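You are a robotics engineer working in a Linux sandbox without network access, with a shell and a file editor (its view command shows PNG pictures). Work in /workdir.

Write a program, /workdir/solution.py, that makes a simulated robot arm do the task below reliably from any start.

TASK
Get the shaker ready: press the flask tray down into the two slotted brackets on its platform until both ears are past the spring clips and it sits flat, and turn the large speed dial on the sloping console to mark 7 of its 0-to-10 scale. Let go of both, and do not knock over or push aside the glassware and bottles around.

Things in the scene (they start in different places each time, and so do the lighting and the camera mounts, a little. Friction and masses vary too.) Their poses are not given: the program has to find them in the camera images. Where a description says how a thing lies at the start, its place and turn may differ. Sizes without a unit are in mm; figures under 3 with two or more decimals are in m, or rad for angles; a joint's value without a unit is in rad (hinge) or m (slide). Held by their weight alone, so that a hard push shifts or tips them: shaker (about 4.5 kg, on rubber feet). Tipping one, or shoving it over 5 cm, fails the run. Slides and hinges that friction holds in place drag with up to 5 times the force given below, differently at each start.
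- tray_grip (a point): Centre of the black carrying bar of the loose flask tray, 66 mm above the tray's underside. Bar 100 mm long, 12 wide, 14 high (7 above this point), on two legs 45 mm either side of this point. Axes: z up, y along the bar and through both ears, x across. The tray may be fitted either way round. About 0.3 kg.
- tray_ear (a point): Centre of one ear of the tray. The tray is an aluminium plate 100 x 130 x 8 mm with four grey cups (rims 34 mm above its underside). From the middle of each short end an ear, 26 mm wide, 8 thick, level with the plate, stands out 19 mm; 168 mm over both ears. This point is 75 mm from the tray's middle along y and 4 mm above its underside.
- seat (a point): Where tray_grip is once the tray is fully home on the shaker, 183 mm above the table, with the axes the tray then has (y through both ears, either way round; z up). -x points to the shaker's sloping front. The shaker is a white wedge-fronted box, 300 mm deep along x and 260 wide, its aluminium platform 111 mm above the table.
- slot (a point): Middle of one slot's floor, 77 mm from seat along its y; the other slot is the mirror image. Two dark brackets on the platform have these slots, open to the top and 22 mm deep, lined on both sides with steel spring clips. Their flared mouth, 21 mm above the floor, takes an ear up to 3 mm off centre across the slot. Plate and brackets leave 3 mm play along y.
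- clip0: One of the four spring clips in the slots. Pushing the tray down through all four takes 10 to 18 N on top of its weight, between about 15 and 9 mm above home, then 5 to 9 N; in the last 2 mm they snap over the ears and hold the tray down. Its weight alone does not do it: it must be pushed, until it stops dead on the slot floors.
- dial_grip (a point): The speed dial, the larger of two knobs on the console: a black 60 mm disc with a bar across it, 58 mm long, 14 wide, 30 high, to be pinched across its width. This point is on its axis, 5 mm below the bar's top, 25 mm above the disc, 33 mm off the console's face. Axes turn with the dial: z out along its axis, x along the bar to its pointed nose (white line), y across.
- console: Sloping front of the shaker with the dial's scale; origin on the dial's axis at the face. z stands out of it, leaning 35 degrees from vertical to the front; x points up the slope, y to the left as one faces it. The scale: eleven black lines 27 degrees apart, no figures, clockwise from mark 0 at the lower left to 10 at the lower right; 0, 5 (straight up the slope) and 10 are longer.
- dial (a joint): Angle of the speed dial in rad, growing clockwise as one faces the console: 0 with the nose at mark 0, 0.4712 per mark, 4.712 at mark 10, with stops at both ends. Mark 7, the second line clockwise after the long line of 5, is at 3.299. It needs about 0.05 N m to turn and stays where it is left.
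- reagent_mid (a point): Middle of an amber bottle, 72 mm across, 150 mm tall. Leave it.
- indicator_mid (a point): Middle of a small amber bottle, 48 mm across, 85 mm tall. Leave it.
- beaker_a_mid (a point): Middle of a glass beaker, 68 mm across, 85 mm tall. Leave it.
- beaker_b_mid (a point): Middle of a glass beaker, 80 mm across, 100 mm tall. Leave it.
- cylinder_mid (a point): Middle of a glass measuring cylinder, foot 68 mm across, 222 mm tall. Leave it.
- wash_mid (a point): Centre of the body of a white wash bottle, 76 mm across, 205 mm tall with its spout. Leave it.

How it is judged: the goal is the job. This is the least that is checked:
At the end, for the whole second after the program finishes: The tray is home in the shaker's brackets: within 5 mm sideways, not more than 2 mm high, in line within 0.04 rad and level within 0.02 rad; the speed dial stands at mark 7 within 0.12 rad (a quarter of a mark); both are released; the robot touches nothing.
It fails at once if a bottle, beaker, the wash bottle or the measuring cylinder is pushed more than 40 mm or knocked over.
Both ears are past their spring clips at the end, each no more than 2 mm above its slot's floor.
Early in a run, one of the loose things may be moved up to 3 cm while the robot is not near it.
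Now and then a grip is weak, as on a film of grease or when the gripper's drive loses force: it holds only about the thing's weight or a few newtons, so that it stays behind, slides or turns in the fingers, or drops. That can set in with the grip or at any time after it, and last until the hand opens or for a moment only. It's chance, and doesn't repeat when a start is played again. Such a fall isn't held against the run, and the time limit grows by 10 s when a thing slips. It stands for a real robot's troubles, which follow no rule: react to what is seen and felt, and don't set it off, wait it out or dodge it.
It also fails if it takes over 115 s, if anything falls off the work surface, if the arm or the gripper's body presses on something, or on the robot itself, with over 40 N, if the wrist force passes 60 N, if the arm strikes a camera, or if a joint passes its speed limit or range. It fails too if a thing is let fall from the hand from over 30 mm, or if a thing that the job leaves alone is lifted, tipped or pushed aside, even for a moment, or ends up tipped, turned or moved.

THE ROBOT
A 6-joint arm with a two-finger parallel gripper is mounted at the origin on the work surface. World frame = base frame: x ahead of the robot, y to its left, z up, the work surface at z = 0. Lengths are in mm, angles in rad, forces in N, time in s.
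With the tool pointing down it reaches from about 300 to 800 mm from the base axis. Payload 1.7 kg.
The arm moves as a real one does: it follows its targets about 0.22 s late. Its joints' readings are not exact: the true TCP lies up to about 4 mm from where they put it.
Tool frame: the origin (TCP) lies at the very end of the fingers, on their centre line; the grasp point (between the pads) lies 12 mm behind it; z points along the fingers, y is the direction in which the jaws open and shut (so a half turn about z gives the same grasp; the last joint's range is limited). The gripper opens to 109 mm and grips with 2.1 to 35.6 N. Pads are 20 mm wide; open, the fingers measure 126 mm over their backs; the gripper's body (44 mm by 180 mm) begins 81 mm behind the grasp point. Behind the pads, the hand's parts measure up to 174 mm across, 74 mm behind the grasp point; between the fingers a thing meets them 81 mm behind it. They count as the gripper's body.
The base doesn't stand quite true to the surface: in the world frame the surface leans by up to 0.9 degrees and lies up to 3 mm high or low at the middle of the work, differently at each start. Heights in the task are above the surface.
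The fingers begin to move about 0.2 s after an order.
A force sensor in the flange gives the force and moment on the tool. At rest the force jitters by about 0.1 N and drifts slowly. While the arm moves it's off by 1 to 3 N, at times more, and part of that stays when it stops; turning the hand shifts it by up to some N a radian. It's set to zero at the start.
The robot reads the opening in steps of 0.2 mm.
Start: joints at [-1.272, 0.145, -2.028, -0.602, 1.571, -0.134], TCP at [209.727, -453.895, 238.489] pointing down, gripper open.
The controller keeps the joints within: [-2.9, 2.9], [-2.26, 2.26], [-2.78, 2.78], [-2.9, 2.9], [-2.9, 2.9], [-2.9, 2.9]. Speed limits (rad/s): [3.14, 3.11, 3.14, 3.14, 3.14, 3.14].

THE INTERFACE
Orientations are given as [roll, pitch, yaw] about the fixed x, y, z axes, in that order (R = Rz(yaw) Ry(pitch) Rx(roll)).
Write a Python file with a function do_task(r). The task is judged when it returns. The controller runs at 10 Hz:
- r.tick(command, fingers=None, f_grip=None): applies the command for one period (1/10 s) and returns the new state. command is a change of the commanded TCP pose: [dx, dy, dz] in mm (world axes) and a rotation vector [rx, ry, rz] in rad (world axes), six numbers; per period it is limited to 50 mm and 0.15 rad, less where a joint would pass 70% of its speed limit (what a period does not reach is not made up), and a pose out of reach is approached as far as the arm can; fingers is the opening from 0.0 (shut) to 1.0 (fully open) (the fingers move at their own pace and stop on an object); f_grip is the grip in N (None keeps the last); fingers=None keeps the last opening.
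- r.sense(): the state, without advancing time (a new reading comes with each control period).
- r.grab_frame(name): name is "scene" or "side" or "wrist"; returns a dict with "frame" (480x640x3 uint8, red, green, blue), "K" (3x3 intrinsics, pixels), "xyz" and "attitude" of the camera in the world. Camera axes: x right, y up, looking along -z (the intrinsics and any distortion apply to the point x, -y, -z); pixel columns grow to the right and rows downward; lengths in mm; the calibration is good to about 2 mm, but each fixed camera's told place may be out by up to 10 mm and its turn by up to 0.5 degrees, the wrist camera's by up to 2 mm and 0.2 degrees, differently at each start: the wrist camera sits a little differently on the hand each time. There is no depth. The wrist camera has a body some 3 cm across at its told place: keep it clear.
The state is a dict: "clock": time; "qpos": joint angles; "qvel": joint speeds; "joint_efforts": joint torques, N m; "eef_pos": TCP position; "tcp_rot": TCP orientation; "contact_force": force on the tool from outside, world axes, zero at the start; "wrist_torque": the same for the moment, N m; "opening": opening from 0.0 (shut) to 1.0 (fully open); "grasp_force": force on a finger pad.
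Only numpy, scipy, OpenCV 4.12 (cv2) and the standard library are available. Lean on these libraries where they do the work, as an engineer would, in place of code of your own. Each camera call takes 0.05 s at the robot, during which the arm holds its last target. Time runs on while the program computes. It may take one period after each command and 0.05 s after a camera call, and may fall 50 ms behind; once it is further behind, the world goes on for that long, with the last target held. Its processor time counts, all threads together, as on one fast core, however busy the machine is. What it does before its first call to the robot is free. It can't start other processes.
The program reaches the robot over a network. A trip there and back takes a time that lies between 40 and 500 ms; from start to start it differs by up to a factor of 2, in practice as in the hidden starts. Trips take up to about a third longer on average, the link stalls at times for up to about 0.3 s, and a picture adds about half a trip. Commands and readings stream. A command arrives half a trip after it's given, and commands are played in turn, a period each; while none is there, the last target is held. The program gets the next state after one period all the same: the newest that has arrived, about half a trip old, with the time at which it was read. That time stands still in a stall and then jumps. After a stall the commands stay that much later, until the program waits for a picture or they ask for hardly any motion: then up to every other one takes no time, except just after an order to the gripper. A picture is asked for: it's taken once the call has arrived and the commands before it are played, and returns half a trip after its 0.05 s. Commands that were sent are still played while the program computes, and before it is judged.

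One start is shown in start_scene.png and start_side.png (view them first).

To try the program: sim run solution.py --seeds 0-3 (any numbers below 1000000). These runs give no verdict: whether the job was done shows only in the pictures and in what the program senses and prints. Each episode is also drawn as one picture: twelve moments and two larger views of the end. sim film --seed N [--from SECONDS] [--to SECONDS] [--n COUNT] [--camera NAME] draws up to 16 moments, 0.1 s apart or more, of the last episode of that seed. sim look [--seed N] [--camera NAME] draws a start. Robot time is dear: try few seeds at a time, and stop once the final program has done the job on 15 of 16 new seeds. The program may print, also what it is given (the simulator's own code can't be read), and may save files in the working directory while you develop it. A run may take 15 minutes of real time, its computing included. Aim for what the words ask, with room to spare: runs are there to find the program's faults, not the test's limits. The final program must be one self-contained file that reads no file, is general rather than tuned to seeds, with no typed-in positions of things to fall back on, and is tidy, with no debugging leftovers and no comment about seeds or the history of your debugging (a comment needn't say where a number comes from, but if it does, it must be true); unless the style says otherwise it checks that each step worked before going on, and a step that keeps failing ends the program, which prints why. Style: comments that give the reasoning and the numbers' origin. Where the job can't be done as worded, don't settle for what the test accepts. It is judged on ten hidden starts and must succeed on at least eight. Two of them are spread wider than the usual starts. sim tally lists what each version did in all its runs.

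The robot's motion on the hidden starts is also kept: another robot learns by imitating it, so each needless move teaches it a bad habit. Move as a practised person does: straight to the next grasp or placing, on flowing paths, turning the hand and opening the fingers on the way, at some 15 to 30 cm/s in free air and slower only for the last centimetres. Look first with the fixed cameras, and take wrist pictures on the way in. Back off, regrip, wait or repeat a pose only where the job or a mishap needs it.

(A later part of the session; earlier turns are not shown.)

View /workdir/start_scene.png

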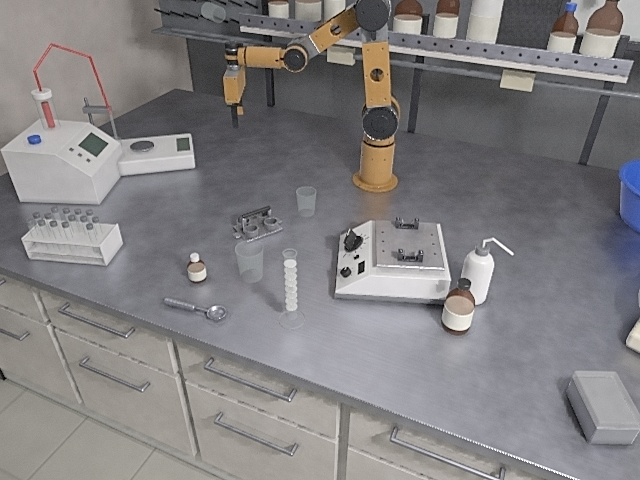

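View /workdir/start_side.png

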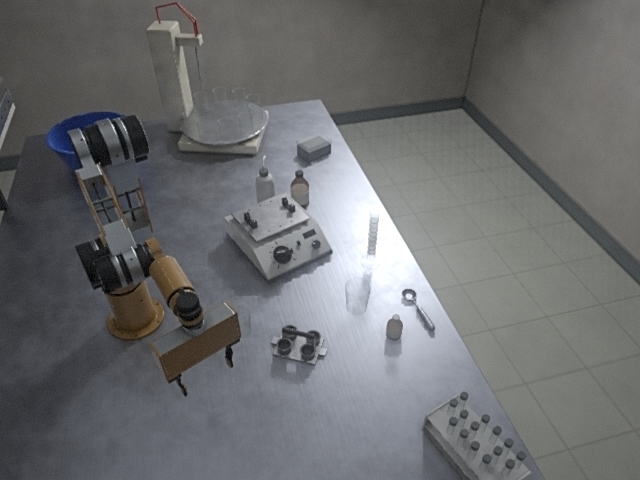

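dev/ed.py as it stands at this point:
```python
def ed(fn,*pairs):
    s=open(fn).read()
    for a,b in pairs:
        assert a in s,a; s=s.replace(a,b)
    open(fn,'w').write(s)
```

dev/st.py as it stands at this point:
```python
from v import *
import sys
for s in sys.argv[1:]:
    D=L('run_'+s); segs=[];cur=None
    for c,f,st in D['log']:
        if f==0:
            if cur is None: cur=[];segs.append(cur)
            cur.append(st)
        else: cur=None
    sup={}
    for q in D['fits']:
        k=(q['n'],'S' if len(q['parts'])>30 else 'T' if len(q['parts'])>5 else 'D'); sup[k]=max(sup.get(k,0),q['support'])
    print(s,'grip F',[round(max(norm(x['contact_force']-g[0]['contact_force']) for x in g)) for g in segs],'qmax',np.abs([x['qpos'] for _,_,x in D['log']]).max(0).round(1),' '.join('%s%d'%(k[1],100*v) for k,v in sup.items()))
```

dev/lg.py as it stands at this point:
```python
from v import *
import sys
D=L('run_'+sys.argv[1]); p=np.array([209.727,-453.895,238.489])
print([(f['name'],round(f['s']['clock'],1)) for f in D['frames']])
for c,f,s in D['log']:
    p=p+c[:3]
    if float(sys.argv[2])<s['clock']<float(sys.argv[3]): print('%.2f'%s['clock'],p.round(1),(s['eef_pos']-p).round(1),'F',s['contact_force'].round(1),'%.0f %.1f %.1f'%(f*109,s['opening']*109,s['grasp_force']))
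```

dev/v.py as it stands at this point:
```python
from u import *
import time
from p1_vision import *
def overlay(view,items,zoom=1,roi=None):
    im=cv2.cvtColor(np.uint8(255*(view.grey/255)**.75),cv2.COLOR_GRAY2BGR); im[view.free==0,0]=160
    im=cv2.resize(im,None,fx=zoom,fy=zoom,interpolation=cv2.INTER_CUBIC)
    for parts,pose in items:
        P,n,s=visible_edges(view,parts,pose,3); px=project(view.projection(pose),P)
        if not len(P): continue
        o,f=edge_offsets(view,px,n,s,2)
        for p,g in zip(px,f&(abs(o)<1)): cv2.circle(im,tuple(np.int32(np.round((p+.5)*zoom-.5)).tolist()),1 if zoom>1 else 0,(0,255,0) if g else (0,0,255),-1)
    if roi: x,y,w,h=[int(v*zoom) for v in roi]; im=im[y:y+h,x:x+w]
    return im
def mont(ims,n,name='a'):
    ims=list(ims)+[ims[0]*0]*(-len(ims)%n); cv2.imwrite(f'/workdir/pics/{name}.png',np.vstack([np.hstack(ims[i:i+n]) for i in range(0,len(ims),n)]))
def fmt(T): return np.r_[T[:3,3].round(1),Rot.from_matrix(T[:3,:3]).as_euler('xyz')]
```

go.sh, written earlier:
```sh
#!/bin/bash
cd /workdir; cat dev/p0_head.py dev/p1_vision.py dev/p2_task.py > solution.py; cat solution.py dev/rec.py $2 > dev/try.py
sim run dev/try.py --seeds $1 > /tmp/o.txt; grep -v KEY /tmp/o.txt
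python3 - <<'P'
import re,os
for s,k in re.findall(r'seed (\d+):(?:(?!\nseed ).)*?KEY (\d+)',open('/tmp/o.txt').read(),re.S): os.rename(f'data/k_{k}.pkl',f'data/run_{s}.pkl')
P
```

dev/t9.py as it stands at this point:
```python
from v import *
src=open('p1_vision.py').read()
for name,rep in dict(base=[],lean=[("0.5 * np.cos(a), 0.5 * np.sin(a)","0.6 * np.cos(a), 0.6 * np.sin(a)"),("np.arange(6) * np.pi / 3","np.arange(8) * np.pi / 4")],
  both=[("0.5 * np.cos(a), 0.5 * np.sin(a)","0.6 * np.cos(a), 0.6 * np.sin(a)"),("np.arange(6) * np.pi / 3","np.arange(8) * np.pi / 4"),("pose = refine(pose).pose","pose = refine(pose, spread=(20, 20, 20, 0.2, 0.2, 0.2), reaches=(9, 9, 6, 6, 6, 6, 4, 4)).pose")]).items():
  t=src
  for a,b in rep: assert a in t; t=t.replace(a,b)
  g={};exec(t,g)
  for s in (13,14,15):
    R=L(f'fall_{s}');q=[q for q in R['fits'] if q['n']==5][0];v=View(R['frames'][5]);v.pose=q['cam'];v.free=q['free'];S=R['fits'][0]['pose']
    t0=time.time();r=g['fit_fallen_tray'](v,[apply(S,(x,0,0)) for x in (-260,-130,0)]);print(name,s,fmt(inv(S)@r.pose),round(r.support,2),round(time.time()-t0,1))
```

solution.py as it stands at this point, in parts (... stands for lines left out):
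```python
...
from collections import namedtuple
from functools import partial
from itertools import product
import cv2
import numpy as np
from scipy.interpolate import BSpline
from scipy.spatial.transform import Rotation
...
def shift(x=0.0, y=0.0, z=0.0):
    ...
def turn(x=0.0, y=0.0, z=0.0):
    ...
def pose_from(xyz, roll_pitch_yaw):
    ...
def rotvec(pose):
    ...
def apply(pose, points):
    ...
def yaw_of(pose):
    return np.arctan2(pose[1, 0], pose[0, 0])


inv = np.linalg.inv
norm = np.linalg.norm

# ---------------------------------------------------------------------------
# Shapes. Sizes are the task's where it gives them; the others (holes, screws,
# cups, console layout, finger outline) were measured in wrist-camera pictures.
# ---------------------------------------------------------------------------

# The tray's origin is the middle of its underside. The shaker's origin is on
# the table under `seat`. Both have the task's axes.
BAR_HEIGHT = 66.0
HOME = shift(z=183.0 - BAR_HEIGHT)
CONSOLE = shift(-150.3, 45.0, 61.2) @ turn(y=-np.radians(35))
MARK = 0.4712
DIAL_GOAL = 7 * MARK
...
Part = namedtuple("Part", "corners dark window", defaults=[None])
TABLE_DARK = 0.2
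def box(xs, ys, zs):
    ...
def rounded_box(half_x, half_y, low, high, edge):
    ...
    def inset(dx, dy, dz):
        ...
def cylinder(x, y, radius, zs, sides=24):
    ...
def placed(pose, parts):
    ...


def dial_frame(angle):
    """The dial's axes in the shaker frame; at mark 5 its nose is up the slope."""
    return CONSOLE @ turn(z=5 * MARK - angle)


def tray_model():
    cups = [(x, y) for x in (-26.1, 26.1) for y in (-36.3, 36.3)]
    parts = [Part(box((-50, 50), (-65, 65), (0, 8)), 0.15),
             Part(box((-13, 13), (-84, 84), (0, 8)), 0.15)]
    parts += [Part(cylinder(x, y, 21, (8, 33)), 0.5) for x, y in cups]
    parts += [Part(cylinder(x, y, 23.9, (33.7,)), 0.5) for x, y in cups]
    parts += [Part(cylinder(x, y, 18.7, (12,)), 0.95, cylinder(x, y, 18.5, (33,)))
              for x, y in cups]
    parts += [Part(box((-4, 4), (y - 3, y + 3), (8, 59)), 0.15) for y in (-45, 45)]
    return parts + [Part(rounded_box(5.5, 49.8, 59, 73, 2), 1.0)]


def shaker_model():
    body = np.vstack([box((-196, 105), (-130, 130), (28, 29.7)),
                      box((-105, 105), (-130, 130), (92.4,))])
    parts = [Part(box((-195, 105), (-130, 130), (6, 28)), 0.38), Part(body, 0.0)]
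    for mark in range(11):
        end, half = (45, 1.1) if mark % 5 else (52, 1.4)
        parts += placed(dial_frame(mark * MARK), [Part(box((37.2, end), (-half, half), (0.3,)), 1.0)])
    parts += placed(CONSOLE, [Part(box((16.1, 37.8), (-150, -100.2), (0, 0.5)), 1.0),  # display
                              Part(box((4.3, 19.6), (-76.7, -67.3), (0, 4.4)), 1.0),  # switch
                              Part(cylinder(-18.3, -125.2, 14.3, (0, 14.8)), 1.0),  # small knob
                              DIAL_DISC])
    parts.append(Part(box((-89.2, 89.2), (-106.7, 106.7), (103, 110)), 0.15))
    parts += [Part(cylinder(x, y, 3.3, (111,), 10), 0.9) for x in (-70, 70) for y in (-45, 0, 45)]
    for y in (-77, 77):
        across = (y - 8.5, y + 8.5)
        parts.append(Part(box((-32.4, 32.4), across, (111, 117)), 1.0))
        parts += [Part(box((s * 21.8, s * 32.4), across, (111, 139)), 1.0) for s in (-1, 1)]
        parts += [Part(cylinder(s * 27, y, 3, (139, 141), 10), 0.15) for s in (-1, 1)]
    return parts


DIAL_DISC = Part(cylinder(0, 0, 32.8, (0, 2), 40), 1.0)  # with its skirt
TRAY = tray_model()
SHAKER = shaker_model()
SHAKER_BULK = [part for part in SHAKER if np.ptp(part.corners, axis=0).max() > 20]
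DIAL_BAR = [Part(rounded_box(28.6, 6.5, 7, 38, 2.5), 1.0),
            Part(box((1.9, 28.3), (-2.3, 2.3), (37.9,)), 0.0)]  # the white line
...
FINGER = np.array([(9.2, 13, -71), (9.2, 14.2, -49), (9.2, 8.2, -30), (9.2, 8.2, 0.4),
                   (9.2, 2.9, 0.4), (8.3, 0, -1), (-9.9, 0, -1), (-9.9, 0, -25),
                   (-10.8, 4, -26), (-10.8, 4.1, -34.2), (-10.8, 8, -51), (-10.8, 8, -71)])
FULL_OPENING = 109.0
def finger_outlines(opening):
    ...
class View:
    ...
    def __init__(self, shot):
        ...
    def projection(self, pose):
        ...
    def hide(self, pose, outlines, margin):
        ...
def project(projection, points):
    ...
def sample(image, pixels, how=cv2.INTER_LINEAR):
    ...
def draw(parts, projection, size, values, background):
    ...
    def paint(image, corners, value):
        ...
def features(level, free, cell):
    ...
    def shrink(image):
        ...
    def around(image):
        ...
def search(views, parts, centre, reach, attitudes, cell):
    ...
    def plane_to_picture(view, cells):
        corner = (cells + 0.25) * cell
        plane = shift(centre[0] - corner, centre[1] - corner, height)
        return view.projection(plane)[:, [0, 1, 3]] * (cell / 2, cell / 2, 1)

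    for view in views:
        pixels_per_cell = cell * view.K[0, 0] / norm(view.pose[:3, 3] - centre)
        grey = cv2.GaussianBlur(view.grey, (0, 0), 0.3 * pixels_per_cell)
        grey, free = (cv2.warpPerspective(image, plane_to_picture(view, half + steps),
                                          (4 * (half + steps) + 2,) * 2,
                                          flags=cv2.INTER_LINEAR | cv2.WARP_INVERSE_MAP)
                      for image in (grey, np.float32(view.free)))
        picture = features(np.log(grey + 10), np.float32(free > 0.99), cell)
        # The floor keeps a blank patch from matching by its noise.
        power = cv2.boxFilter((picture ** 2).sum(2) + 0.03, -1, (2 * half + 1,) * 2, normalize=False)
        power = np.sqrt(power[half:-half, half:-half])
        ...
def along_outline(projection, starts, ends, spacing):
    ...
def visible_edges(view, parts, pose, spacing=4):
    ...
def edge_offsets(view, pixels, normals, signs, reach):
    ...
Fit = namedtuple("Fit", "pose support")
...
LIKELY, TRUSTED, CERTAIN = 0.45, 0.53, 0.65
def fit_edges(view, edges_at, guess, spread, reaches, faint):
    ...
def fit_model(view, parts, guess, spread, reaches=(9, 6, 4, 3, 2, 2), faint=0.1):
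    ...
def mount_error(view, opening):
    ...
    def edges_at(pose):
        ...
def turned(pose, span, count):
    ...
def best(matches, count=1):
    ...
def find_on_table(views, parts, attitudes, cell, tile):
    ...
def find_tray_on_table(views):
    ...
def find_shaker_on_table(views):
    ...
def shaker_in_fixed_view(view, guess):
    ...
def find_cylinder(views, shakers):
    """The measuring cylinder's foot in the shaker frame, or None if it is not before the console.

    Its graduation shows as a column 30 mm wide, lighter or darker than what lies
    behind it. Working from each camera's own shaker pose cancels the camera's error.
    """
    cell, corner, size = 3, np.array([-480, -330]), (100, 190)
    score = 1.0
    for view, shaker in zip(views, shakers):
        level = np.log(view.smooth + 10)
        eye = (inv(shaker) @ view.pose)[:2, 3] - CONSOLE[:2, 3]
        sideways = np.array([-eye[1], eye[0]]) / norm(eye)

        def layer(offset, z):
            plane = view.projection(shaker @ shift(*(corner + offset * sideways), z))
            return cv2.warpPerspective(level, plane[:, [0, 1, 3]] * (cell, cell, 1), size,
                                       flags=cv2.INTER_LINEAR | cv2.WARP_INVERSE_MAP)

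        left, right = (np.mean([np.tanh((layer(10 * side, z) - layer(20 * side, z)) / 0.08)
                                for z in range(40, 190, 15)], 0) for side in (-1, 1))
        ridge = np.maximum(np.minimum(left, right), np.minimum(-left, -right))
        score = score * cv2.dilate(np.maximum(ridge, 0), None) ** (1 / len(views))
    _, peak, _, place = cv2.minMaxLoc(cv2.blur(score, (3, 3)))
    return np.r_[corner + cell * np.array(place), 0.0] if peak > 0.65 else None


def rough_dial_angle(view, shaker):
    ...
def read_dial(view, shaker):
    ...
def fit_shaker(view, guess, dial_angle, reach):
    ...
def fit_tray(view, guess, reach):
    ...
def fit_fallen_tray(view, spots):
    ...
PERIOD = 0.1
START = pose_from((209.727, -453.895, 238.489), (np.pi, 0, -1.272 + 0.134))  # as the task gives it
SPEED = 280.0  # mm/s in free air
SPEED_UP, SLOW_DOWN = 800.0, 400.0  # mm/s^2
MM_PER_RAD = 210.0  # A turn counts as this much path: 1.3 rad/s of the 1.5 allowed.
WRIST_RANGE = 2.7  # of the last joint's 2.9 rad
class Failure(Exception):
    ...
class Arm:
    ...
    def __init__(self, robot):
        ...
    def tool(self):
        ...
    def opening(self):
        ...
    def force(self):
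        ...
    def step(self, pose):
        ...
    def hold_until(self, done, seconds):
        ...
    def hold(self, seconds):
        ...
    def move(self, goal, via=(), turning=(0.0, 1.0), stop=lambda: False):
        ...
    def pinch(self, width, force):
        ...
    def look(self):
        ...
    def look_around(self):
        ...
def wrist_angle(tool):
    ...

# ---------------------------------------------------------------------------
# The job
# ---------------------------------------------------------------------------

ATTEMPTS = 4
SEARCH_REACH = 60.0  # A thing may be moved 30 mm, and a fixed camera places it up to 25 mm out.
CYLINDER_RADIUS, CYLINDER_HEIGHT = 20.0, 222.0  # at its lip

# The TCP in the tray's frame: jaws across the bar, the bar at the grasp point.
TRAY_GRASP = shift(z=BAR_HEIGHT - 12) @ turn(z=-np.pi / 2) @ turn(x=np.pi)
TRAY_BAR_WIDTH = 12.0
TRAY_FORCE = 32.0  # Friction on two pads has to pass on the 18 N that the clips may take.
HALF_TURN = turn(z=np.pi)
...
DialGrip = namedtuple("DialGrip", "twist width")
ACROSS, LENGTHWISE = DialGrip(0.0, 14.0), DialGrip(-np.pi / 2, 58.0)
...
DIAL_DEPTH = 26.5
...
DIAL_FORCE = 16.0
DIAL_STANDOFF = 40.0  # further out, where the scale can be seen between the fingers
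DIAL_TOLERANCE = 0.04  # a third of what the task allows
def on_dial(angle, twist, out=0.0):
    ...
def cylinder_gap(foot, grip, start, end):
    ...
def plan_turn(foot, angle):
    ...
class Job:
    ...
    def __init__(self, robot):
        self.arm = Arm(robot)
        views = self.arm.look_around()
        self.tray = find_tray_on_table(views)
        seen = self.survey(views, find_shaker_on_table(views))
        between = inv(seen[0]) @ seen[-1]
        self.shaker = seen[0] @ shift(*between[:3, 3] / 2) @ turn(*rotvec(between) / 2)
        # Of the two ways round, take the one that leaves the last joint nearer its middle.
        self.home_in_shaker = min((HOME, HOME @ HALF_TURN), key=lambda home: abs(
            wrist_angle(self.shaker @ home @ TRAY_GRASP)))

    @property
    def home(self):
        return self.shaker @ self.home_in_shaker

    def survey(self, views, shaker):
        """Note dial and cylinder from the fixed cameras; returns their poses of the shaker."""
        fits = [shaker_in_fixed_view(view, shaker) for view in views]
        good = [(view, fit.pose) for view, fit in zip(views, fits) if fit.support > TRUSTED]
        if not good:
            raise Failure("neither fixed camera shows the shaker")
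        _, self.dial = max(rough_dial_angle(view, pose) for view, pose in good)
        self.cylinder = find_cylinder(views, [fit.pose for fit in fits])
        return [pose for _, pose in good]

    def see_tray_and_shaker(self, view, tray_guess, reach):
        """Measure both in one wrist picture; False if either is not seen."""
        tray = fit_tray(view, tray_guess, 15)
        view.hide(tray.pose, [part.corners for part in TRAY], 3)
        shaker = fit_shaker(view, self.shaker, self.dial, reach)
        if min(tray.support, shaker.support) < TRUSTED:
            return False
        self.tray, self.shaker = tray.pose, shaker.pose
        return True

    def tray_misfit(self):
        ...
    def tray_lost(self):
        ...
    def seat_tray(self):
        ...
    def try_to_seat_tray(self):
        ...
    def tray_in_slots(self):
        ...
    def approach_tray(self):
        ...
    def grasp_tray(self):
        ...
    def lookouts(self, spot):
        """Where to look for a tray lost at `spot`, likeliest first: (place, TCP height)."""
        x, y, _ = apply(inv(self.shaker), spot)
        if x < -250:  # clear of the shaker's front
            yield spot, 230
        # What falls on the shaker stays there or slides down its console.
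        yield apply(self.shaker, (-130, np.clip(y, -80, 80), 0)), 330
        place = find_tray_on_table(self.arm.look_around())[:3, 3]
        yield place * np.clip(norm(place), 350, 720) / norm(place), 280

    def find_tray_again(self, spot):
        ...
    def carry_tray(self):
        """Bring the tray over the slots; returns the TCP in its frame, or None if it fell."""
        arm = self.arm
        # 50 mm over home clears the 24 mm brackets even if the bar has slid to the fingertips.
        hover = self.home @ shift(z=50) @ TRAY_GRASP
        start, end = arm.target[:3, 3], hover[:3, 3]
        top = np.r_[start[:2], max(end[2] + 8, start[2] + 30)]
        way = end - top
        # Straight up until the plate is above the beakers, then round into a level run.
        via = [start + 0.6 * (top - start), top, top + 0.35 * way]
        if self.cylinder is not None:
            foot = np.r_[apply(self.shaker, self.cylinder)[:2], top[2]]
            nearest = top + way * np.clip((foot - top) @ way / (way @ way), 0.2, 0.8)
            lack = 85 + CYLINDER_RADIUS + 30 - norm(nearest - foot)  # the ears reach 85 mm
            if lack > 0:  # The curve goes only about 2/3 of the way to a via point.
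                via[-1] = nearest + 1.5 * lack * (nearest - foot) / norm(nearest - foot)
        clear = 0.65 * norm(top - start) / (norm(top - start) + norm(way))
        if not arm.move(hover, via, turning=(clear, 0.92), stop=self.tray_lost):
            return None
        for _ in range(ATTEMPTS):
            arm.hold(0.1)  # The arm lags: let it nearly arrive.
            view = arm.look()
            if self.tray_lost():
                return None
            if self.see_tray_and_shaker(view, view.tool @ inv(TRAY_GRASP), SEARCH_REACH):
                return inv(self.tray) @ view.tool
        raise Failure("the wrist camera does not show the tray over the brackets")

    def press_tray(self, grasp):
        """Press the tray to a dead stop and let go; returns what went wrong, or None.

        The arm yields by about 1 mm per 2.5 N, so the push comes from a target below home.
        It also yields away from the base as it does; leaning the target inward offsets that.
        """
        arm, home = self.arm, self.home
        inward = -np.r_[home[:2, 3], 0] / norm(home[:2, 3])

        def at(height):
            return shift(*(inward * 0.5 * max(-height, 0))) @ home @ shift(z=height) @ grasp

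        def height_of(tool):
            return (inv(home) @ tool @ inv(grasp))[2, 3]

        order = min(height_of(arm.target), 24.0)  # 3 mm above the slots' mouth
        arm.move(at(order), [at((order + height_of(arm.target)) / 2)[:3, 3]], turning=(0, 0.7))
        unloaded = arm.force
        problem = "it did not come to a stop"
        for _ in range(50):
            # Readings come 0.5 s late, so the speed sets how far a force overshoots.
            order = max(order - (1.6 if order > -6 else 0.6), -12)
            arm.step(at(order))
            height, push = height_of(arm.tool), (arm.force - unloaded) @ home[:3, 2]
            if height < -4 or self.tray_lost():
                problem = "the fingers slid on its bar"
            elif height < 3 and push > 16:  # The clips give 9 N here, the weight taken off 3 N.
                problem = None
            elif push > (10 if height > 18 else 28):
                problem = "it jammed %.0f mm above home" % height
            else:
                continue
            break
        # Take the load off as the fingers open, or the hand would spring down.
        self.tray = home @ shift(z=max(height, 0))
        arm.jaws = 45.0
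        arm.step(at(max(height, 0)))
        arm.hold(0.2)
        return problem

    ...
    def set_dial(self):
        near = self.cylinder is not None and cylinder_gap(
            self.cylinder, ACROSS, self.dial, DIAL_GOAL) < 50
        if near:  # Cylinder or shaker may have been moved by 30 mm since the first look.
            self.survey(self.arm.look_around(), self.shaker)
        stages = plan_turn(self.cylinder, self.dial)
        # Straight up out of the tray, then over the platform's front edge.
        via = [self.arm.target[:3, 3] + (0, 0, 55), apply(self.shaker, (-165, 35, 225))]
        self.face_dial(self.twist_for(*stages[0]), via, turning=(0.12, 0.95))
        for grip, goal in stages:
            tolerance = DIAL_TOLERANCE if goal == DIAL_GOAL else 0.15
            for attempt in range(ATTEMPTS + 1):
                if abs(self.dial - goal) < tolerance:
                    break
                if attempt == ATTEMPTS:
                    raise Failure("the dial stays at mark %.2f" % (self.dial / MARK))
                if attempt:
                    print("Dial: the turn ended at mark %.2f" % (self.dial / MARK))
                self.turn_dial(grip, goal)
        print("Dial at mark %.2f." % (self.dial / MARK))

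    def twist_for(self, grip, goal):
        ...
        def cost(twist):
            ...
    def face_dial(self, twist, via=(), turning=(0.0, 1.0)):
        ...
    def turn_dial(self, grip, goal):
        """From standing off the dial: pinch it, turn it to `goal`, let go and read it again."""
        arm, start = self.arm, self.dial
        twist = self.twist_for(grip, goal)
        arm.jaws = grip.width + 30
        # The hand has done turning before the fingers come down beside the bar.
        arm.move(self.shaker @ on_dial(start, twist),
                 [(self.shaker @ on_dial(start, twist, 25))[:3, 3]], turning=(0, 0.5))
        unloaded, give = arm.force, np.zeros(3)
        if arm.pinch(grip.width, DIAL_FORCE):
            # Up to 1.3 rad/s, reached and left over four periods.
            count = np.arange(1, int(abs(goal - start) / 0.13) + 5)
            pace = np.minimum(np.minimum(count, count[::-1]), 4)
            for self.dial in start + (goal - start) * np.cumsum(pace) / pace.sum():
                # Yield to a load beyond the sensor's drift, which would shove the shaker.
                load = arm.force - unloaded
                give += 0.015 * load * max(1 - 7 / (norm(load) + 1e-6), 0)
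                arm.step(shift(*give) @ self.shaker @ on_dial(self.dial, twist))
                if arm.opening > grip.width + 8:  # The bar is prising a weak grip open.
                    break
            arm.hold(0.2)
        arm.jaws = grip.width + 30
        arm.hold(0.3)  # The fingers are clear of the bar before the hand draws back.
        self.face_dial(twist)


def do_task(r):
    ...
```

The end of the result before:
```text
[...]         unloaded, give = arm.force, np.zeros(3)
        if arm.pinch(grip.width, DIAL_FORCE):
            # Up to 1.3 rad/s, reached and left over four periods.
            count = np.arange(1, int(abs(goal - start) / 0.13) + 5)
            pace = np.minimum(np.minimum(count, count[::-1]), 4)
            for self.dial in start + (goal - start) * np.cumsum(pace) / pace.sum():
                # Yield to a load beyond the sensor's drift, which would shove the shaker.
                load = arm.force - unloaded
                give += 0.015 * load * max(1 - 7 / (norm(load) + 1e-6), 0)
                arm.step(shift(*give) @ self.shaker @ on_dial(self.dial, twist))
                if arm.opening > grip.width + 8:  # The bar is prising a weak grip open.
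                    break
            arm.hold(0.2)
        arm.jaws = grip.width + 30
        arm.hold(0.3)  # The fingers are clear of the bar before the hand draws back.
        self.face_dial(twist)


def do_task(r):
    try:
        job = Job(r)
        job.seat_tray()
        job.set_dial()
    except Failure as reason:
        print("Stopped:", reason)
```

```bash
cd /workdir/dev; python3 - <<'E'
from ed import ed
ed('p1_vision.py',("""# Shapes. Sizes are the task's where it gives them; the others (holes, screws,
# cups, console layout, finger outline) were measured in wrist-camera pictures.""","""# Shapes as they look: the task's sizes, refined and completed (holes, screws,
# cups, console layout, finger outline) by measuring in wrist-camera pictures."""),
("        parts += placed(dial_frame(mark * MARK), [Part(box((37.2, end), (-half, half), (0.3,)), 1.0)])","        line = Part(box((37.2, end), (-half, half), (0.3,)), 1.0)\n        parts += placed(dial_frame(mark * MARK), [line])"),
("    parts.append(Part(box((-89.2","    # The platform and its six holes; then each bracket's floor, posts and screw heads.\n    parts.append(Part(box((-89.2"),
("def tray_model():\n",'def tray_model():\n    """Plate, ears, the cups\' walls, rims and dark floors, legs, bar."""\n'),
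("""        power = cv2.boxFilter((picture ** 2).sum(2) + 0.03, -1, (2 * half + 1,) * 2, normalize=False)
""","""        power = (picture ** 2).sum(2) + 0.03
        power = cv2.boxFilter(power, -1, (2 * half + 1,) * 2, normalize=False)
"""),
("    return np.r_[corner + cell","    # The cylinder scores 0.8 or more, other things before the console up to about 0.5.\n    return np.r_[corner + cell"))
s=open('p2_task.py').read()
a=s.index("    def survey(");b=s.index("    def see_tray_and_shaker");open('p2_task.py','w').write(s[:a]+s[b:])
ed('p2_task.py',("""        seen = self.survey(views, find_shaker_on_table(views))
        between = inv(seen[0]) @ seen[-1]
        self.shaker = seen[0] @ shift(*between[:3, 3] / 2) @ turn(*rotvec(between) / 2)
""","""        rough = find_shaker_on_table(views)
        fits = [shaker_in_fixed_view(view, rough) for view in views]
        seen = [(view, fit.pose) for view, fit in zip(views, fits) if fit.support > TRUSTED]
        if not seen:
            raise Failure("neither fixed camera shows the shaker")
        between = inv(seen[0][1]) @ seen[-1][1]  # Halfway, the two cameras' errors partly cancel.
        self.shaker = seen[0][1] @ shift(*between[:3, 3] / 2) @ turn(*rotvec(between) / 2)
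        _, self.dial = max(rough_dial_angle(view, pose) for view, pose in seen)
        self.cylinder = find_cylinder(views, [fit.pose for fit in fits])
"""),
("""            self.survey(self.arm.look_around(), self.shaker)
""","""            views = self.arm.look_around()
            foot = find_cylinder(views, [shaker_in_fixed_view(v, self.shaker).pose for v in views])
            self.cylinder = self.cylinder if foot is None else foot
"""),
("20.0, 222.0  # at its lip","20.0, 222.0  # The radius is its lip's, rounded up."),
("yield spot, 230","yield spot, 240"),("0)), 330","0)), 320"),("350, 720) / norm(place), 280","350, 690) / norm(place), 260  # within reach"),
("""        # 50 mm over home clears the 24 mm brackets even if the bar has slid to the fingertips.
        hover = self.home @ shift(z=50) @ TRAY_GRASP""","""        # The brackets stand 24 mm above home, and the bar can slide 19 mm in the fingers.
        # Carried at 58 mm the tray clears them even then; slipping at 38 mm, it stays in hand.
        hover = self.home @ shift(z=38) @ TRAY_GRASP"""),("end[2] + 8,","end[2] + 20,"),
("        way = end - top\n","        way = end + (0, 0, 15) - top\n"),
("via, turning=(clear, 0.92), stop=self.tray_lost)","via + [top + way], turning=(clear, 0.92), stop=self.tray_lost)"),
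("24.0)  # 3 mm above","26.0)  # 5 mm above"),
("            for self.dial in start + (goal - start) * np.cumsum(pace) / pace.sum():\n","            for share in np.cumsum(pace) / pace.sum():\n                self.dial = start + share * (goal - start)\n"),
("# Readings come 0.5 s late, so the speed sets how far a force overshoots.","# A command shows in the readings about 0.5 s later, so the force overshoots by\n            # an amount that the speed sets: 16 mm/s through the clips, 6 mm/s at the stop."))
E
./go.sh 1,11,19,22 | grep -v drawn; python3 st.py 1 11 19 22; awk 'length>100{print FILENAME": "FNR}' ../solution.py; python3 lg.py 19 8 14
```

```text
seed 1: ran (28.8 s, 1.17 s of it while the program computed)
  peaks (forces smoothed over 0.04 s; joint_speed as a share of its limit): {'wrist_N': 22.77, 'joint_speed': 0.4}
  printed:
    Tray home: 0.6 mm sideways, -1.3 mm high, turned 0.000 rad.
    Dial at mark 6.98.
seed 11: ran (22.29 s, 0.89 s of it while the program computed)
  peaks (forces smoothed over 0.04 s; joint_speed as a share of its limit): {'wrist_N': 23.23, 'joint_speed': 0.4}
  printed:
    Tray home: 0.4 mm sideways, -1.4 mm high, turned 0.001 rad.
    Dial at mark 6.98.
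seed 19: ran (24.09 s, 1.02 s of it while the program computed)
  peaks (forces smoothed over 0.04 s; joint_speed as a share of its limit): {'wrist_N': 50.3, 'joint_speed': 0.4}
  printed:
    Tray: it jammed 4 mm above home
    Tray home: 1.5 mm sideways, -2.0 mm high, turned 0.000 rad.
    Dial at mark 6.97.
seed 22: ran (22.37 s, 1.05 s of it while the program computed)
  peaks (forces smoothed over 0.04 s; joint_speed as a share of its limit): {'wrist_N': 21.14, 'joint_speed': 0.41}
  printed:
    Tray home: 0.5 mm sideways, -1.6 mm high, turned 0.003 rad.
    Dial at mark 6.96.
4 run
1 grip F [15, 12, 10] qmax [1.3 0.9 2.1 0.9 2.  1.6] S74 S87 T76 T81 S87 T83 S88 S68 S82 S88 D97 S87 D96 S86 D92
11 grip F [16, 16] qmax [1.3 0.8 2.5 1.6 2.2 2.5] S83 S86 T76 T81 S92 T81 S90 S92 D98 S88 D99
19 grip F [33, 20, 16] qmax [1.3 0.9 2.4 1.  2.1 2. ] S92 S86 T79 T67 S92 T76 S93 T78 S93 S90 D99 S87 D97
22 grip F [15, 13] qmax [1.3 0.9 2.  0.9 2.1 1.9] S89 S91 T78 T69 S86 T72 S88 S78 D93 S84 D91
[('wrist', 0.3), ('side', 0.6), ('scene', 0.8), ('wrist', 4.4), ('wrist', 9.2), ('wrist', 12.7), ('wrist', 15.3), ('wrist', 17.6), ('wrist', 22.7)]
8.03 [551.2  36.4 224.6] [  27.6 -105.5    2.8] F [-0.4 -0.  -2.7] 0 11.8 32.0
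8.12 [545.3  60.7 223.4] [  28.2 -107.8    3.7] F [-0.3  0.4 -3.3] 0 11.8 32.0
8.23 [540.4  81.2 221.9] [ 25.8 -97.8   4.8] F [ 0.2 -0.6 -3.8] 0 11.8 32.0
8.34 [536.2  98.3 220. ] [ 23.2 -86.5   6.3] F [-1.3  0.1 -3. ] 0 11.8 32.0
8.43 [533.  111.6 217.6] [ 21.2 -78.6   8. ] F [-1.8  0.7 -4. ] 0 11.8 32.0
8.54 [530.7 120.9 214.7] [ 16.8 -60.7   9.6] F [-0.7  0.2 -3.2] 0 11.8 32.0
8.61 [529.5 126.1 211.4] [ 14.6 -52.1  11.9] F [-1.3  0.5 -3. ] 0 11.8 32.0
8.74 [529.3 127.  209. ] [  9.  -30.   11.8] F [-0.9  0.1 -2.9] 0 11.8 32.0
8.83 [529.3 127.  209. ] [  6.  -18.1  10.6] F [-1.   0.1 -3.6] 0 11.8 32.0
9.35 [525.9 126.4 208. ] [3.7 0.  1.6] F [-1.3  0.1 -3. ] 0 11.8 32.0
9.47 [517.6 124.9 205. ] [11.9  1.8  4.4] F [-0.7 -0.2 -3.6] 0 11.8 32.0
9.57 [510.8 123.7 201.4] [18.1  3.   7.2] F [-0.3  0.9 -2.3] 0 11.8 32.0
9.65 [507.5 123.1 198. ] [18.9  3.3  8. ] F [ 0.8  1.2 -3.4] 0 11.8 32.0
9.75 [507.1 123.  196.3] [13.8  3.5  6.7] F [-0.7 -0.4 -3.4] 0 11.8 32.0
9.85 [507.2 123.1 194.7] [8.7 3.3 7.5] F [-0.2  0.6 -1.9] 0 11.8 32.0
9.97 [507.2 123.1 193.1] [3.8 1.8 7.1] F [-0.   0.9 -3.1] 0 11.8 32.0
10.07 [507.2 123.1 191.5] [1.4 0.8 6.6] F [-0.2  1.  -4.2] 0 11.8 32.0
10.16 [507.2 123.1 189.9] [0.7 0.4 7.2] F [-0.3  0.5 -3.3] 0 11.8 32.0
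10.27 [507.2 123.1 188.3] [0.6 0.2 8.6] F [-0.8 -0.3 -3.1] 0 11.8 32.0
10.34 [507.3 123.1 186.7] [0.6 0.1 9.3] F [-1.2  0.1 -2.4] 0 11.8 32.0
10.47 [507.3 123.1 185.2] [ 0.2 -0.   7.6] F [-0.6  0.5 -2.8] 0 11.8 32.0
10.55 [507.3 123.2 183.6] [ 0.  -0.1  7.1] F [-0.7  0.4 -3.3] 0 11.8 32.0
10.66 [507.3 123.2 182. ] [ 0.3 -0.1  6.9] F [-1.6  0.3  0.5] 0 11.8 32.0
10.76 [507.3 123.2 180.4] [ 0.8 -0.   7.5] F [-1.8  0.6  1.8] 0 11.8 32.0
10.86 [507.3 123.2 178.8] [ 1.1 -0.   7.8] F [-1.   0.3  3.6] 0 11.8 32.0
10.97 [507.4 123.2 177.2] [ 0.7 -0.1  7.2] F [ 0.3 -1.1 -0.2] 0 11.8 32.0
11.02 [507.4 123.2 175.6] [ 0.  -0.1  7.2] F [ 0.6 -0.3 -0.8] 0 11.8 32.0
11.16 [507.4 123.2 174. ] [-0.4 -0.1  5.7] F [-0.3  0.1 -0.2] 0 11.8 32.0
11.27 [507.4 123.3 172.4] [-0.3 -0.1  5.8] F [-1.3  0.8 -0.3] 0 11.8 32.0
11.36 [507.4 123.3 170.8] [-0.2 -0.1  6. ] F [-0.2  1.2  0.1] 0 11.8 32.0
11.44 [506.9 123.1 169.2] [-0.3 -0.   5.6] F [ 0.2  0.8 -6.5] 0 11.8 32.0
11.54 [506.1 123.  167.6] [1.4 0.3 6.6] F [-4.5  0.4  4.6] 0 11.8 32.0
11.67 [505.4 122.8 166. ] [3.5 0.6 8.2] F [-5.3 -0.6 11.1] 0 11.8 32.0
11.77 [504.6 122.6 164.4] [5.2 0.8 9.8] F [-6.8 -1.6 16.4] 0 11.8 32.0
11.77 [504.3 122.5 163.8] [ 5.5  0.9 10.4] F [-6.8 -1.6 16.4] 0 11.8 32.0
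11.92 [504.  122.5 163.2] [ 6.4  1.  10.9] F [-14.1  -2.7  29.7] 0 11.8 32.0
12.06 [507.4 123.2 174. ] [ 3.4  0.3 -0. ] F [-19.1  -2.6  39.1] 45 11.8 32.0
12.17 [507.4 123.2 174. ] [ 3.5  0.3 -0.1] F [-21.5  -3.3  43.5] 45 11.8 32.0
12.23 [507.4 123.2 174. ] [ 3.5  0.3 -0.1] F [-21.6  -3.4  44.8] 45 11.8 32.0
12.82 [507.9 123.4 172.1] [-1.  -0.2 -0. ] F [-0.6  0.4 -0.3] 45 44.7 0.0
12.93 [508.3 123.5 169.1] [-1.1 -0.2  3.9] F [-0.9  1.  -0.8] 45 44.9 0.0
13.01 [508.3 123.5 168. ] [-1.1 -0.2  5.4] F [-0.9  1.3 -0.8] 45 45.1 0.0
13.12 [508.3 123.5 168. ] [-1.  -0.5  5.3] F [-0.8  1.  -0.8] 0 45.1 0.0
13.20 [508.3 123.5 168. ] [ 0.9 -0.7  6.6] F [ 0.2  0.3 -0.7] 0 45.1 0.0
13.32 [508.3 123.5 168. ] [ 1.6 -1.1  4.4] F [-1.1  0.7 -2.1] 0 45.1 0.0
13.42 [508.3 123.5 168. ] [ 0.8 -1.1  1.8] F [-1.2  0.5 -0.1] 0 43.9 0.0
13.49 [508.3 123.5 168. ] [ 0.5 -0.8  1. ] F [-0.8  0.8 -0.4] 0 35.2 0.0
13.62 [508.3 123.5 168. ] [ 0.3 -0.4  0.6] F [-0.8  0.6 -1.2] 0 16.5 0.0
13.72 [508.3 123.5 168. ] [ 0.3 -0.2  0.5] F [-1.5  0.   0.4] 0 11.8 32.0
13.82 [506.1 123.4 168. ] [ 2.5 -0.1  0.5] F [-2.1 -0.2  0.9] 0 11.8 32.0
13.91 [504.9 123.4 168. ] [ 3.8 -0.1  0.5] F [-2.5 -0.3  2. ] 0 11.8 32.0
13.98 [504.1 123.2 166.4] [4.5 0.1 2.1] F [-2.  -0.5  2.4] 0 11.8 32.0
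```

```bash
cd /workdir/dev; cp ../data/run_19.pkl ../data/slid_19.pkl; cat > t10.py <<'E'
from v import *
import sys; sys.path.insert(0,'..')
from solution import TRAY_GRASP
import glob
for fn in sorted(glob.glob('../data/run_*.pkl')):
    R=pickle.load(open(fn,'rb'))
    for f in R['frames']:
        Q=[q for q in R['fits'] if q['n']==f['n'] and q['tool'] is not None and 10<len(q['parts'])<30]
        if not Q: continue
        q=max(Q,key=lambda q:q['support']); g=TRAY_GRASP@inv(q['tool'])@q['pose']
        if norm(g[:3,3])<25: print(fn[8:],f['n'],fmt(g),round(q['support'],2))
E
python3 t10.py; python3 - <<'E'
from v import *
R=L('slid_19');ims=[]
for n in (4,5):
    q=[q for q in R['fits'] if q['n']==n][0];v=View(R['frames'][n]);v.pose=q['cam'];ims.append(overlay(v,[(TRAY,q['pose'])],2.5,(160,50,320,360)))
mont(ims,2)
E
```

View /workdir/pics/a.png

```text
run_0.pkl 4 [ 0.3   -0.6   -1.    -0.015 -0.001  0.002] 0.79
run_0.pkl 5 [ 0.6   -2.8    1.2   -0.013  0.002  0.002] 0.79
run_1.pkl 4 [ 0.1   -0.1   -3.8   -0.009  0.001  0.002] 0.82
run_1.pkl 5 [-0.5   -2.5   -2.3   -0.018  0.004  0.002] 0.84
run_10.pkl 4 [ 0.2    0.2   -0.9   -0.006 -0.001  0.002] 0.78
run_10.pkl 5 [ 1.    -1.9    1.4   -0.009 -0.001  0.002] 0.79
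run_11.pkl 4 [-0.2    0.8   -0.7   -0.014  0.002  0.002] 0.82
run_11.pkl 5 [ 0.7   -1.6    1.1   -0.026  0.003  0.002] 0.82
run_12.pkl 8 [ 0.     0.7   -0.6   -0.01  -0.001  0.   ] 0.81
run_12.pkl 9 [ 0.6   -1.3    0.4   -0.022  0.002  0.002] 0.86
run_13.pkl 7 [-0.    -0.    -0.4   -0.018  0.001 -0.001] 0.75
run_13.pkl 8 [ 0.    -3.     1.6   -0.027  0.001  0.001] 0.73
run_14.pkl 7 [ 0.1    0.1   -0.8   -0.005 -0.    -0.001] 0.7
run_14.pkl 8 [-0.2   -3.3    1.5   -0.021  0.002  0.004] 0.66
run_16.pkl 4 [-0.1   -0.3   -0.4   -0.011  0.001  0.002] 0.73
run_16.pkl 5 [ 1.    -1.8    1.7   -0.018 -0.089  0.   ] 0.71
run_16.pkl 6 [-0.2    0.2   -0.9    0.     0.003  0.001] 0.75
run_16.pkl 7 [-0.5   -2.3    0.9   -0.008  0.005  0.004] 0.78
run_17.pkl 4 [ 0.    -0.3   -1.1   -0.013 -0.    -0.001] 0.82
run_17.pkl 5 [-0.1    3.4    7.1    0.146 -0.001 -0.001] 0.8
run_17.pkl 6 [ 0.1    0.    -0.8   -0.008 -0.     0.   ] 0.76
run_17.pkl 7 [ 0.4   -2.4    1.4   -0.013 -0.002  0.001] 0.77
run_18.pkl 4 [ 0.    -1.3   -1.    -0.023 -0.001 -0.001] 0.77
run_18.pkl 5 [  1.2    11.8   -10.4     0.152  -0.007  -0.02 ] 0.56
run_18.pkl 6 [-0.3   -0.8    2.6   -0.023  0.003  0.001] 0.78
run_18.pkl 7 [ 0.1   -2.6    3.7   -0.034  0.004  0.004] 0.78
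run_19.pkl 4 [-0.2    1.2   -0.3   -0.008  0.003 -0.003] 0.67
run_19.pkl 5 [ 0.4   -2.8   -1.1   -0.007  0.005 -0.001] 0.77
run_19.pkl 6 [ 1.    -4.8    4.3   -0.007 -0.001  0.   ] 0.79
run_2.pkl 4 [-0.     1.7   -0.7    0.019 -0.001  0.   ] 0.7
run_2.pkl 5 [ 0.4   -0.8    5.2    0.018 -0.003  0.001] 0.71
run_2.pkl 6 [ 0.4   -1.2    1.6    0.007 -0.001  0.003] 0.73
run_22.pkl 4 [ 0.1    0.2   -5.2   -0.014 -0.     0.002] 0.69
run_22.pkl 5 [ 0.1   -1.9   -4.2   -0.022 -0.002  0.004] 0.72
run_3.pkl 6 [ 0.3   -0.    -1.4   -0.009 -0.002  0.002] 0.76
run_3.pkl 7 [ 0.4   -1.9    0.2   -0.02  -0.     0.002] 0.76
run_4.pkl 4 [ 0.5    0.4   -1.2    0.007 -0.004  0.002] 0.75
run_4.pkl 5 [ 0.7   -0.5   -0.1    0.004 -0.003  0.003] 0.78
run_5.pkl 6 [ 0.1    0.3   -1.1   -0.011 -0.001 -0.002] 0.79
run_5.pkl 7 [ 0.4   -2.5    0.8   -0.023  0.001  0.002] 0.77
run_6.pkl 4 [-0.     0.1   -0.9   -0.013  0.002  0.   ] 0.72
run_6.pkl 5 [ 0.7   -2.2    1.5   -0.012  0.001 -0.   ] 0.69
run_7.pkl 6 [ 0.2    0.4   -0.9    0.003  0.001  0.002] 0.82
run_7.pkl 7 [ 0.1   -1.1    0.4   -0.003  0.002  0.003] 0.81
run_8.pkl 4 [ 0.1   -0.    -0.8   -0.013 -0.001 -0.001] 0.74
run_8.pkl 5 [-0.4   -2.4    1.4   -0.013 -0.007 -0.002] 0.7
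run_9.pkl 4 [ 0.1   -0.8   -0.8   -0.015 -0.     0.   ] 0.74
run_9.pkl 5 [ 0.3   -3.3    1.6   -0.022 -0.    -0.001] 0.62
```

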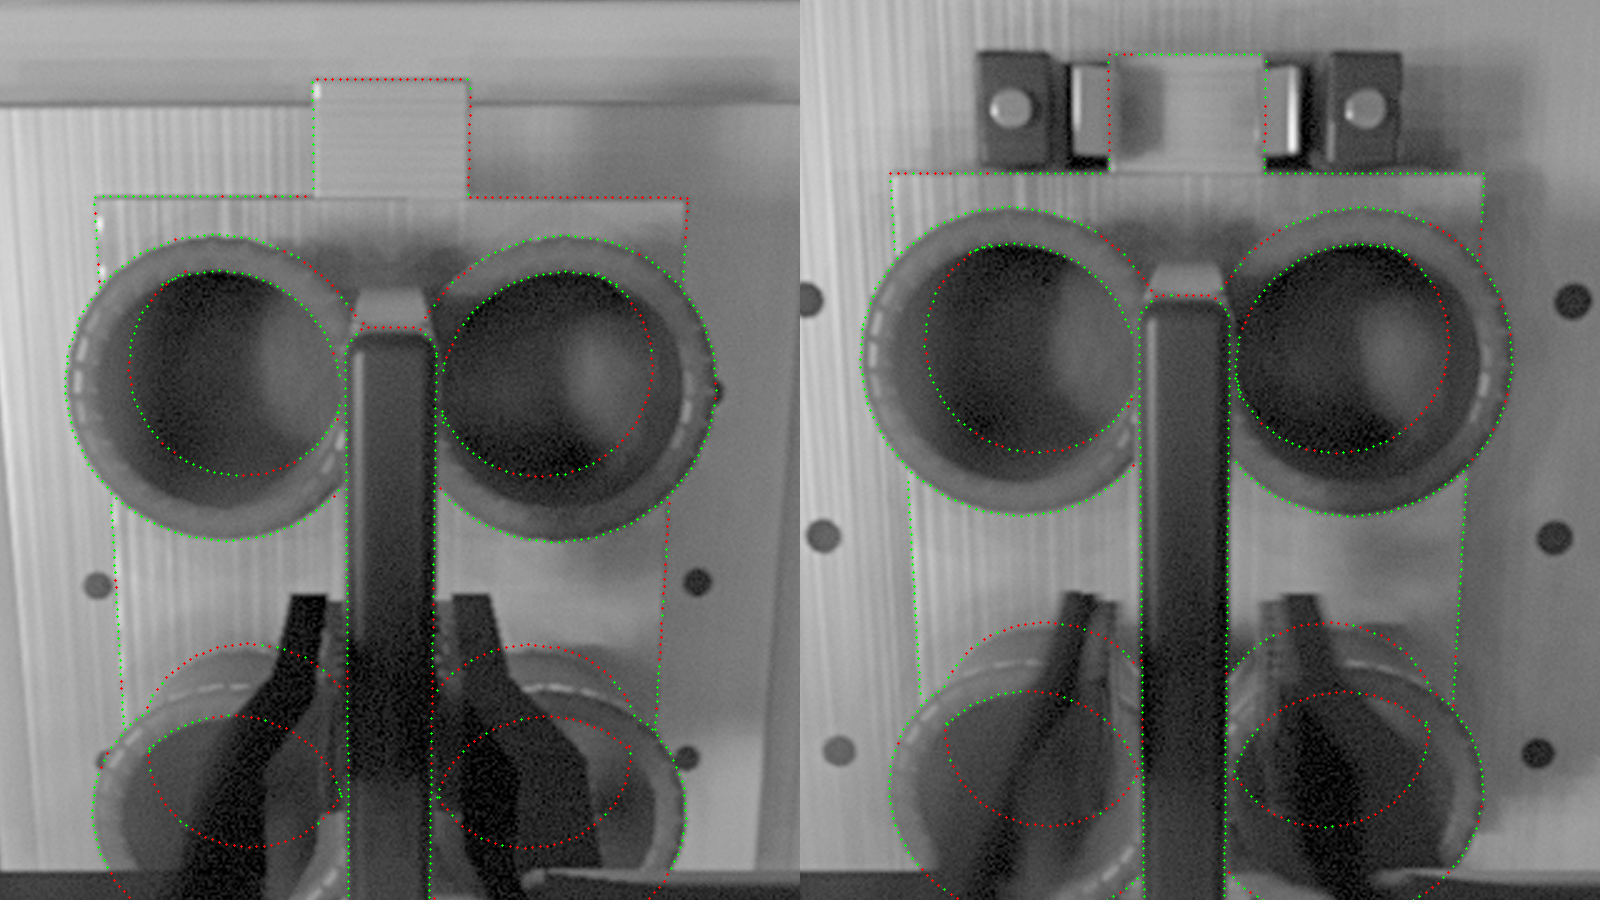

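```bash
cd /workdir/dev; cat > t11.py <<'E'
from v import *
import sys
for s in sys.argv[1:]:
    R=L('run_'+s); p=np.array([209.727,-453.895,238.489]); T=[];C=[];P=[]
    for c,f,st in R['log']: p=p+c[:3];C.append(p);T.append(st['clock']);P.append(st['eef_pos'])
    T=np.array(T);P=np.array(P)
    for f in R['frames'][3:]:
        Q=[q for q in R['fits'] if q['n']==f['n'] and q['tool'] is not None and len(q['parts'])>10]
        if not Q: continue
        q=max(Q,key=lambda q:(len(q['parts']),q['support'])); i=np.searchsorted(T,f['s']['clock'])-1
        print(s,f['n'],'to go',(C[i]-q['tool'][:3,3]).round(1),'state-pic',(f['s']['eef_pos']-q['tool'][:3,3]).round(1),fmt(q['pose']@(HOME if len(q['parts'])>30 else np.eye(4))))
    print('   mount',(inv(q['tool'])@q['cam'])[:3,3], 'pinch at',[(P[i]-C[i]).round(1) for i in range(1,len(T)) if R['log'][i][2]['grasp_force']>1>=R['log'][i-1][2]['grasp_force']])
E
python3 t11.py 19 22 1 11 0 4 9
```

```text
19 3 to go [10.1  4.5 -3.2] state-pic [ 5.4  2.3 -1.6] [ 631.3   -292.1     -5.9     -0.01    -0.01     1.728]
19 4 to go [-1.8  4.1 -5.7] state-pic [-1.4  2.8 -4.4] [506.5   123.9   116.1    -0.011  -0.01    1.452]
19 5 to go [1.5 0.1 4.9] state-pic [-0.1 -0.1  0.2] [506.4   124.    116.1    -0.009  -0.008   1.452]
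19 6 to go [3.2 0.5 6.5] state-pic [0.3 0.2 0.8] [506.4   124.1   116.1    -0.009  -0.008   1.452]
19 7 to go [-2.  -1.7 -8. ] state-pic [-1.2 -0.7 -4.8] [504.4   124.7   115.6    -0.014  -0.005   1.451]
19 8 to go [ 0.8 -3.9  3.8] state-pic [ 0.3 -2.2  2.4] [504.6   124.8   116.3    -0.015  -0.001   1.45 ]
   mount [  66.141   -0.322 -161.646] pinch at [array([ 0.3, -0.1,  0.8]), array([ 0.3, -0.2,  0.5]), array([ 0.3, -0.3,  0.7])]
22 3 to go [ 9.8  3.2 -1.9] state-pic [ 6.   2.1 -1.3] [ 606.8   -288.      -3.5      0.01    -0.005    2.409]
22 4 to go [-0.   4.9 -2.9] state-pic [-0.1  3.1 -2.4] [559.3   209.6   114.7     0.006   0.002   1.871]
22 5 to go [1.9 0.8 3.6] state-pic [0.7 0.2 1. ] [559.1   209.4   114.4     0.006   0.003   1.872]
22 6 to go [-0.2 -1.7 -5.9] state-pic [ 1.2 -1.4 -3. ] [556.    209.1   115.     -0.005   0.002   1.867]
22 7 to go [ 0.5 -2.5  3.2] state-pic [ 0.2 -1.8  2.2] [556.1   209.7   114.1    -0.007   0.009   1.866]
   mount [  66.288   -1.73  -162.268] pinch at [array([ 0.3, -0.2,  0.9]), array([ 0.3, -0.2,  0.6])]
1 3 to go [12.2  6.1 -4.7] state-pic [ 9.3  4.7 -3.5] [ 607.3   -265.3     -3.2      0.003    0.011    0.213]
1 4 to go [ 1.6  5.1 -0.9] state-pic [ 0.8  3.5 -1.4] [593.9   234.8   115.8     0.013  -0.008   2.077]
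1 5 to go [1.8 0.5 3.3] state-pic [1.1 0.3 1.8] [594.1   234.9   116.1     0.013  -0.008   2.078]
1 8 to go [ 0.8 -2.8 -7.2] state-pic [-0.3 -1.8 -5.5] [590.2   234.3   115.4     0.005  -0.001   2.078]
1 9 to go [ 0.8 -2.3  3.7] state-pic [ 0.5 -1.8  2.7] [590.5   234.5   115.9    -0.002  -0.002   2.074]
1 10 to go [ 0.7 -2.   3.1] state-pic [ 0.4 -1.4  2. ] [590.5   234.8   115.5    -0.002   0.001   2.073]
   mount [  66.42    -0.154 -161.161] pinch at [array([ 0.4, -0.3,  1. ]), array([ 0.9, -0.6,  1.5]), array([ 0.6, -0.5,  0.7])]
11 3 to go [10.6  0.9 -3.6] state-pic [ 6.7  0.6 -2.3] [ 466.    -448.4     -4.1     -0.008    0.001    0.986]
11 4 to go [ 0.8  5.2 -2.2] state-pic [-0.4  3.4 -2.9] [515.7   290.9   112.1    -0.004   0.006   1.433]
11 5 to go [2.1 0.7 4. ] state-pic [0.5 0.2 0.6] [515.9   290.7   112.1    -0.005   0.007   1.432]
11 6 to go [-3.5 -0.4 -8.7] state-pic [-2.4 -0.3 -6.4] [513.5   291.7   110.7    -0.015   0.009   1.432]
11 7 to go [-2.  -3.4  2.4] state-pic [-0.7 -1.9  1.8] [513.8   291.5   113.2    -0.017   0.003   1.429]
   mount [  67.214   -2.003 -162.361] pinch at [array([ 0.3, -0.2,  0.9]), array([-0.8,  0.1,  0.4])]
0 3 to go [12.5  6.  -3.1] state-pic [ 8.4  4.2 -2.3] [ 537.3   -289.4     -3.5      0.009   -0.007    0.5  ]
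0 4 to go [-0.3  8.5 -1.1] state-pic [-0.2  6.2 -0.8] [566.8   130.    119.5     0.002  -0.012   1.425]
0 5 to go [2.1 0.3 4.2] state-pic [0.9 0.1 1.1] [566.9   129.7   119.4     0.002  -0.012   1.425]
0 6 to go [-1.5 -0.7 -7.3] state-pic [-1.  -0.4 -5.2] [564.5   130.8   120.5    -0.011  -0.01    1.421]
0 7 to go [ 0.2 -4.5  4.8] state-pic [ 0.  -3.1  3.3] [565.1   130.6   119.3    -0.013  -0.001   1.42 ]
   mount [  66.674   -2.152 -160.662] pinch at [array([ 0.4, -0.2,  0.8]), array([ 0.1, -0.7,  0.5])]
4 3 to go [10.   7.5 -3.6] state-pic [ 8.   6.3 -3.1] [ 449.8   -242.7      1.9      0.005    0.01     0.622]
4 4 to go [ 3.2  7.9 -0.6] state-pic [ 2.3  5.5 -0.6] [632.1   140.4   118.5     0.008   0.001   1.471]
4 5 to go [1.7 0.3 3.4] state-pic [1.3 0.2 2. ] [632.3   140.2   118.4     0.01    0.003   1.471]
4 6 to go [-1.2 -1.1 -7.1] state-pic [-0.8 -0.6 -5. ] [629.5   141.3   119.2    -0.003   0.002   1.468]
4 7 to go [-0.1 -3.3  3.9] state-pic [-0.2 -2.3  2.7] [630.3   141.4   118.3    -0.005   0.01    1.467]
   mount [  65.17    -1.576 -162.924] pinch at [array([ 0.4, -0.4,  0.8]), array([ 0.2, -0.5,  0.5])]
9 3 to go [11.3  5.5 -2.1] state-pic [ 5.1  2.8 -1. ] [ 529.3   -235.4     -1.4     -0.006    0.008   -0.4  ]
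9 4 to go [-2.   9.9  0. ] state-pic [-0.9  5.5  0.1] [430.8   274.    116.7     0.009   0.      1.957]
9 5 to go [1.9 1.  4.4] state-pic [0.9 0.4 0.9] [430.7   273.6   116.3     0.009   0.001   1.957]
9 6 to go [-0.6 -1.8 -7.5] state-pic [-0.4 -1.1 -5.2] [427.9   272.6   116.3    -0.001   0.002   1.953]
9 7 to go [ 1.8 -3.4  4.4] state-pic [ 1.1 -2.2  2.9] [428.3   273.    116.4    -0.      0.006   1.951]
   mount [  65.603   -2.268 -161.018] pinch at [array([ 0.4, -0.1,  0.8]), array([0.4, 0. , 0.6])]
```

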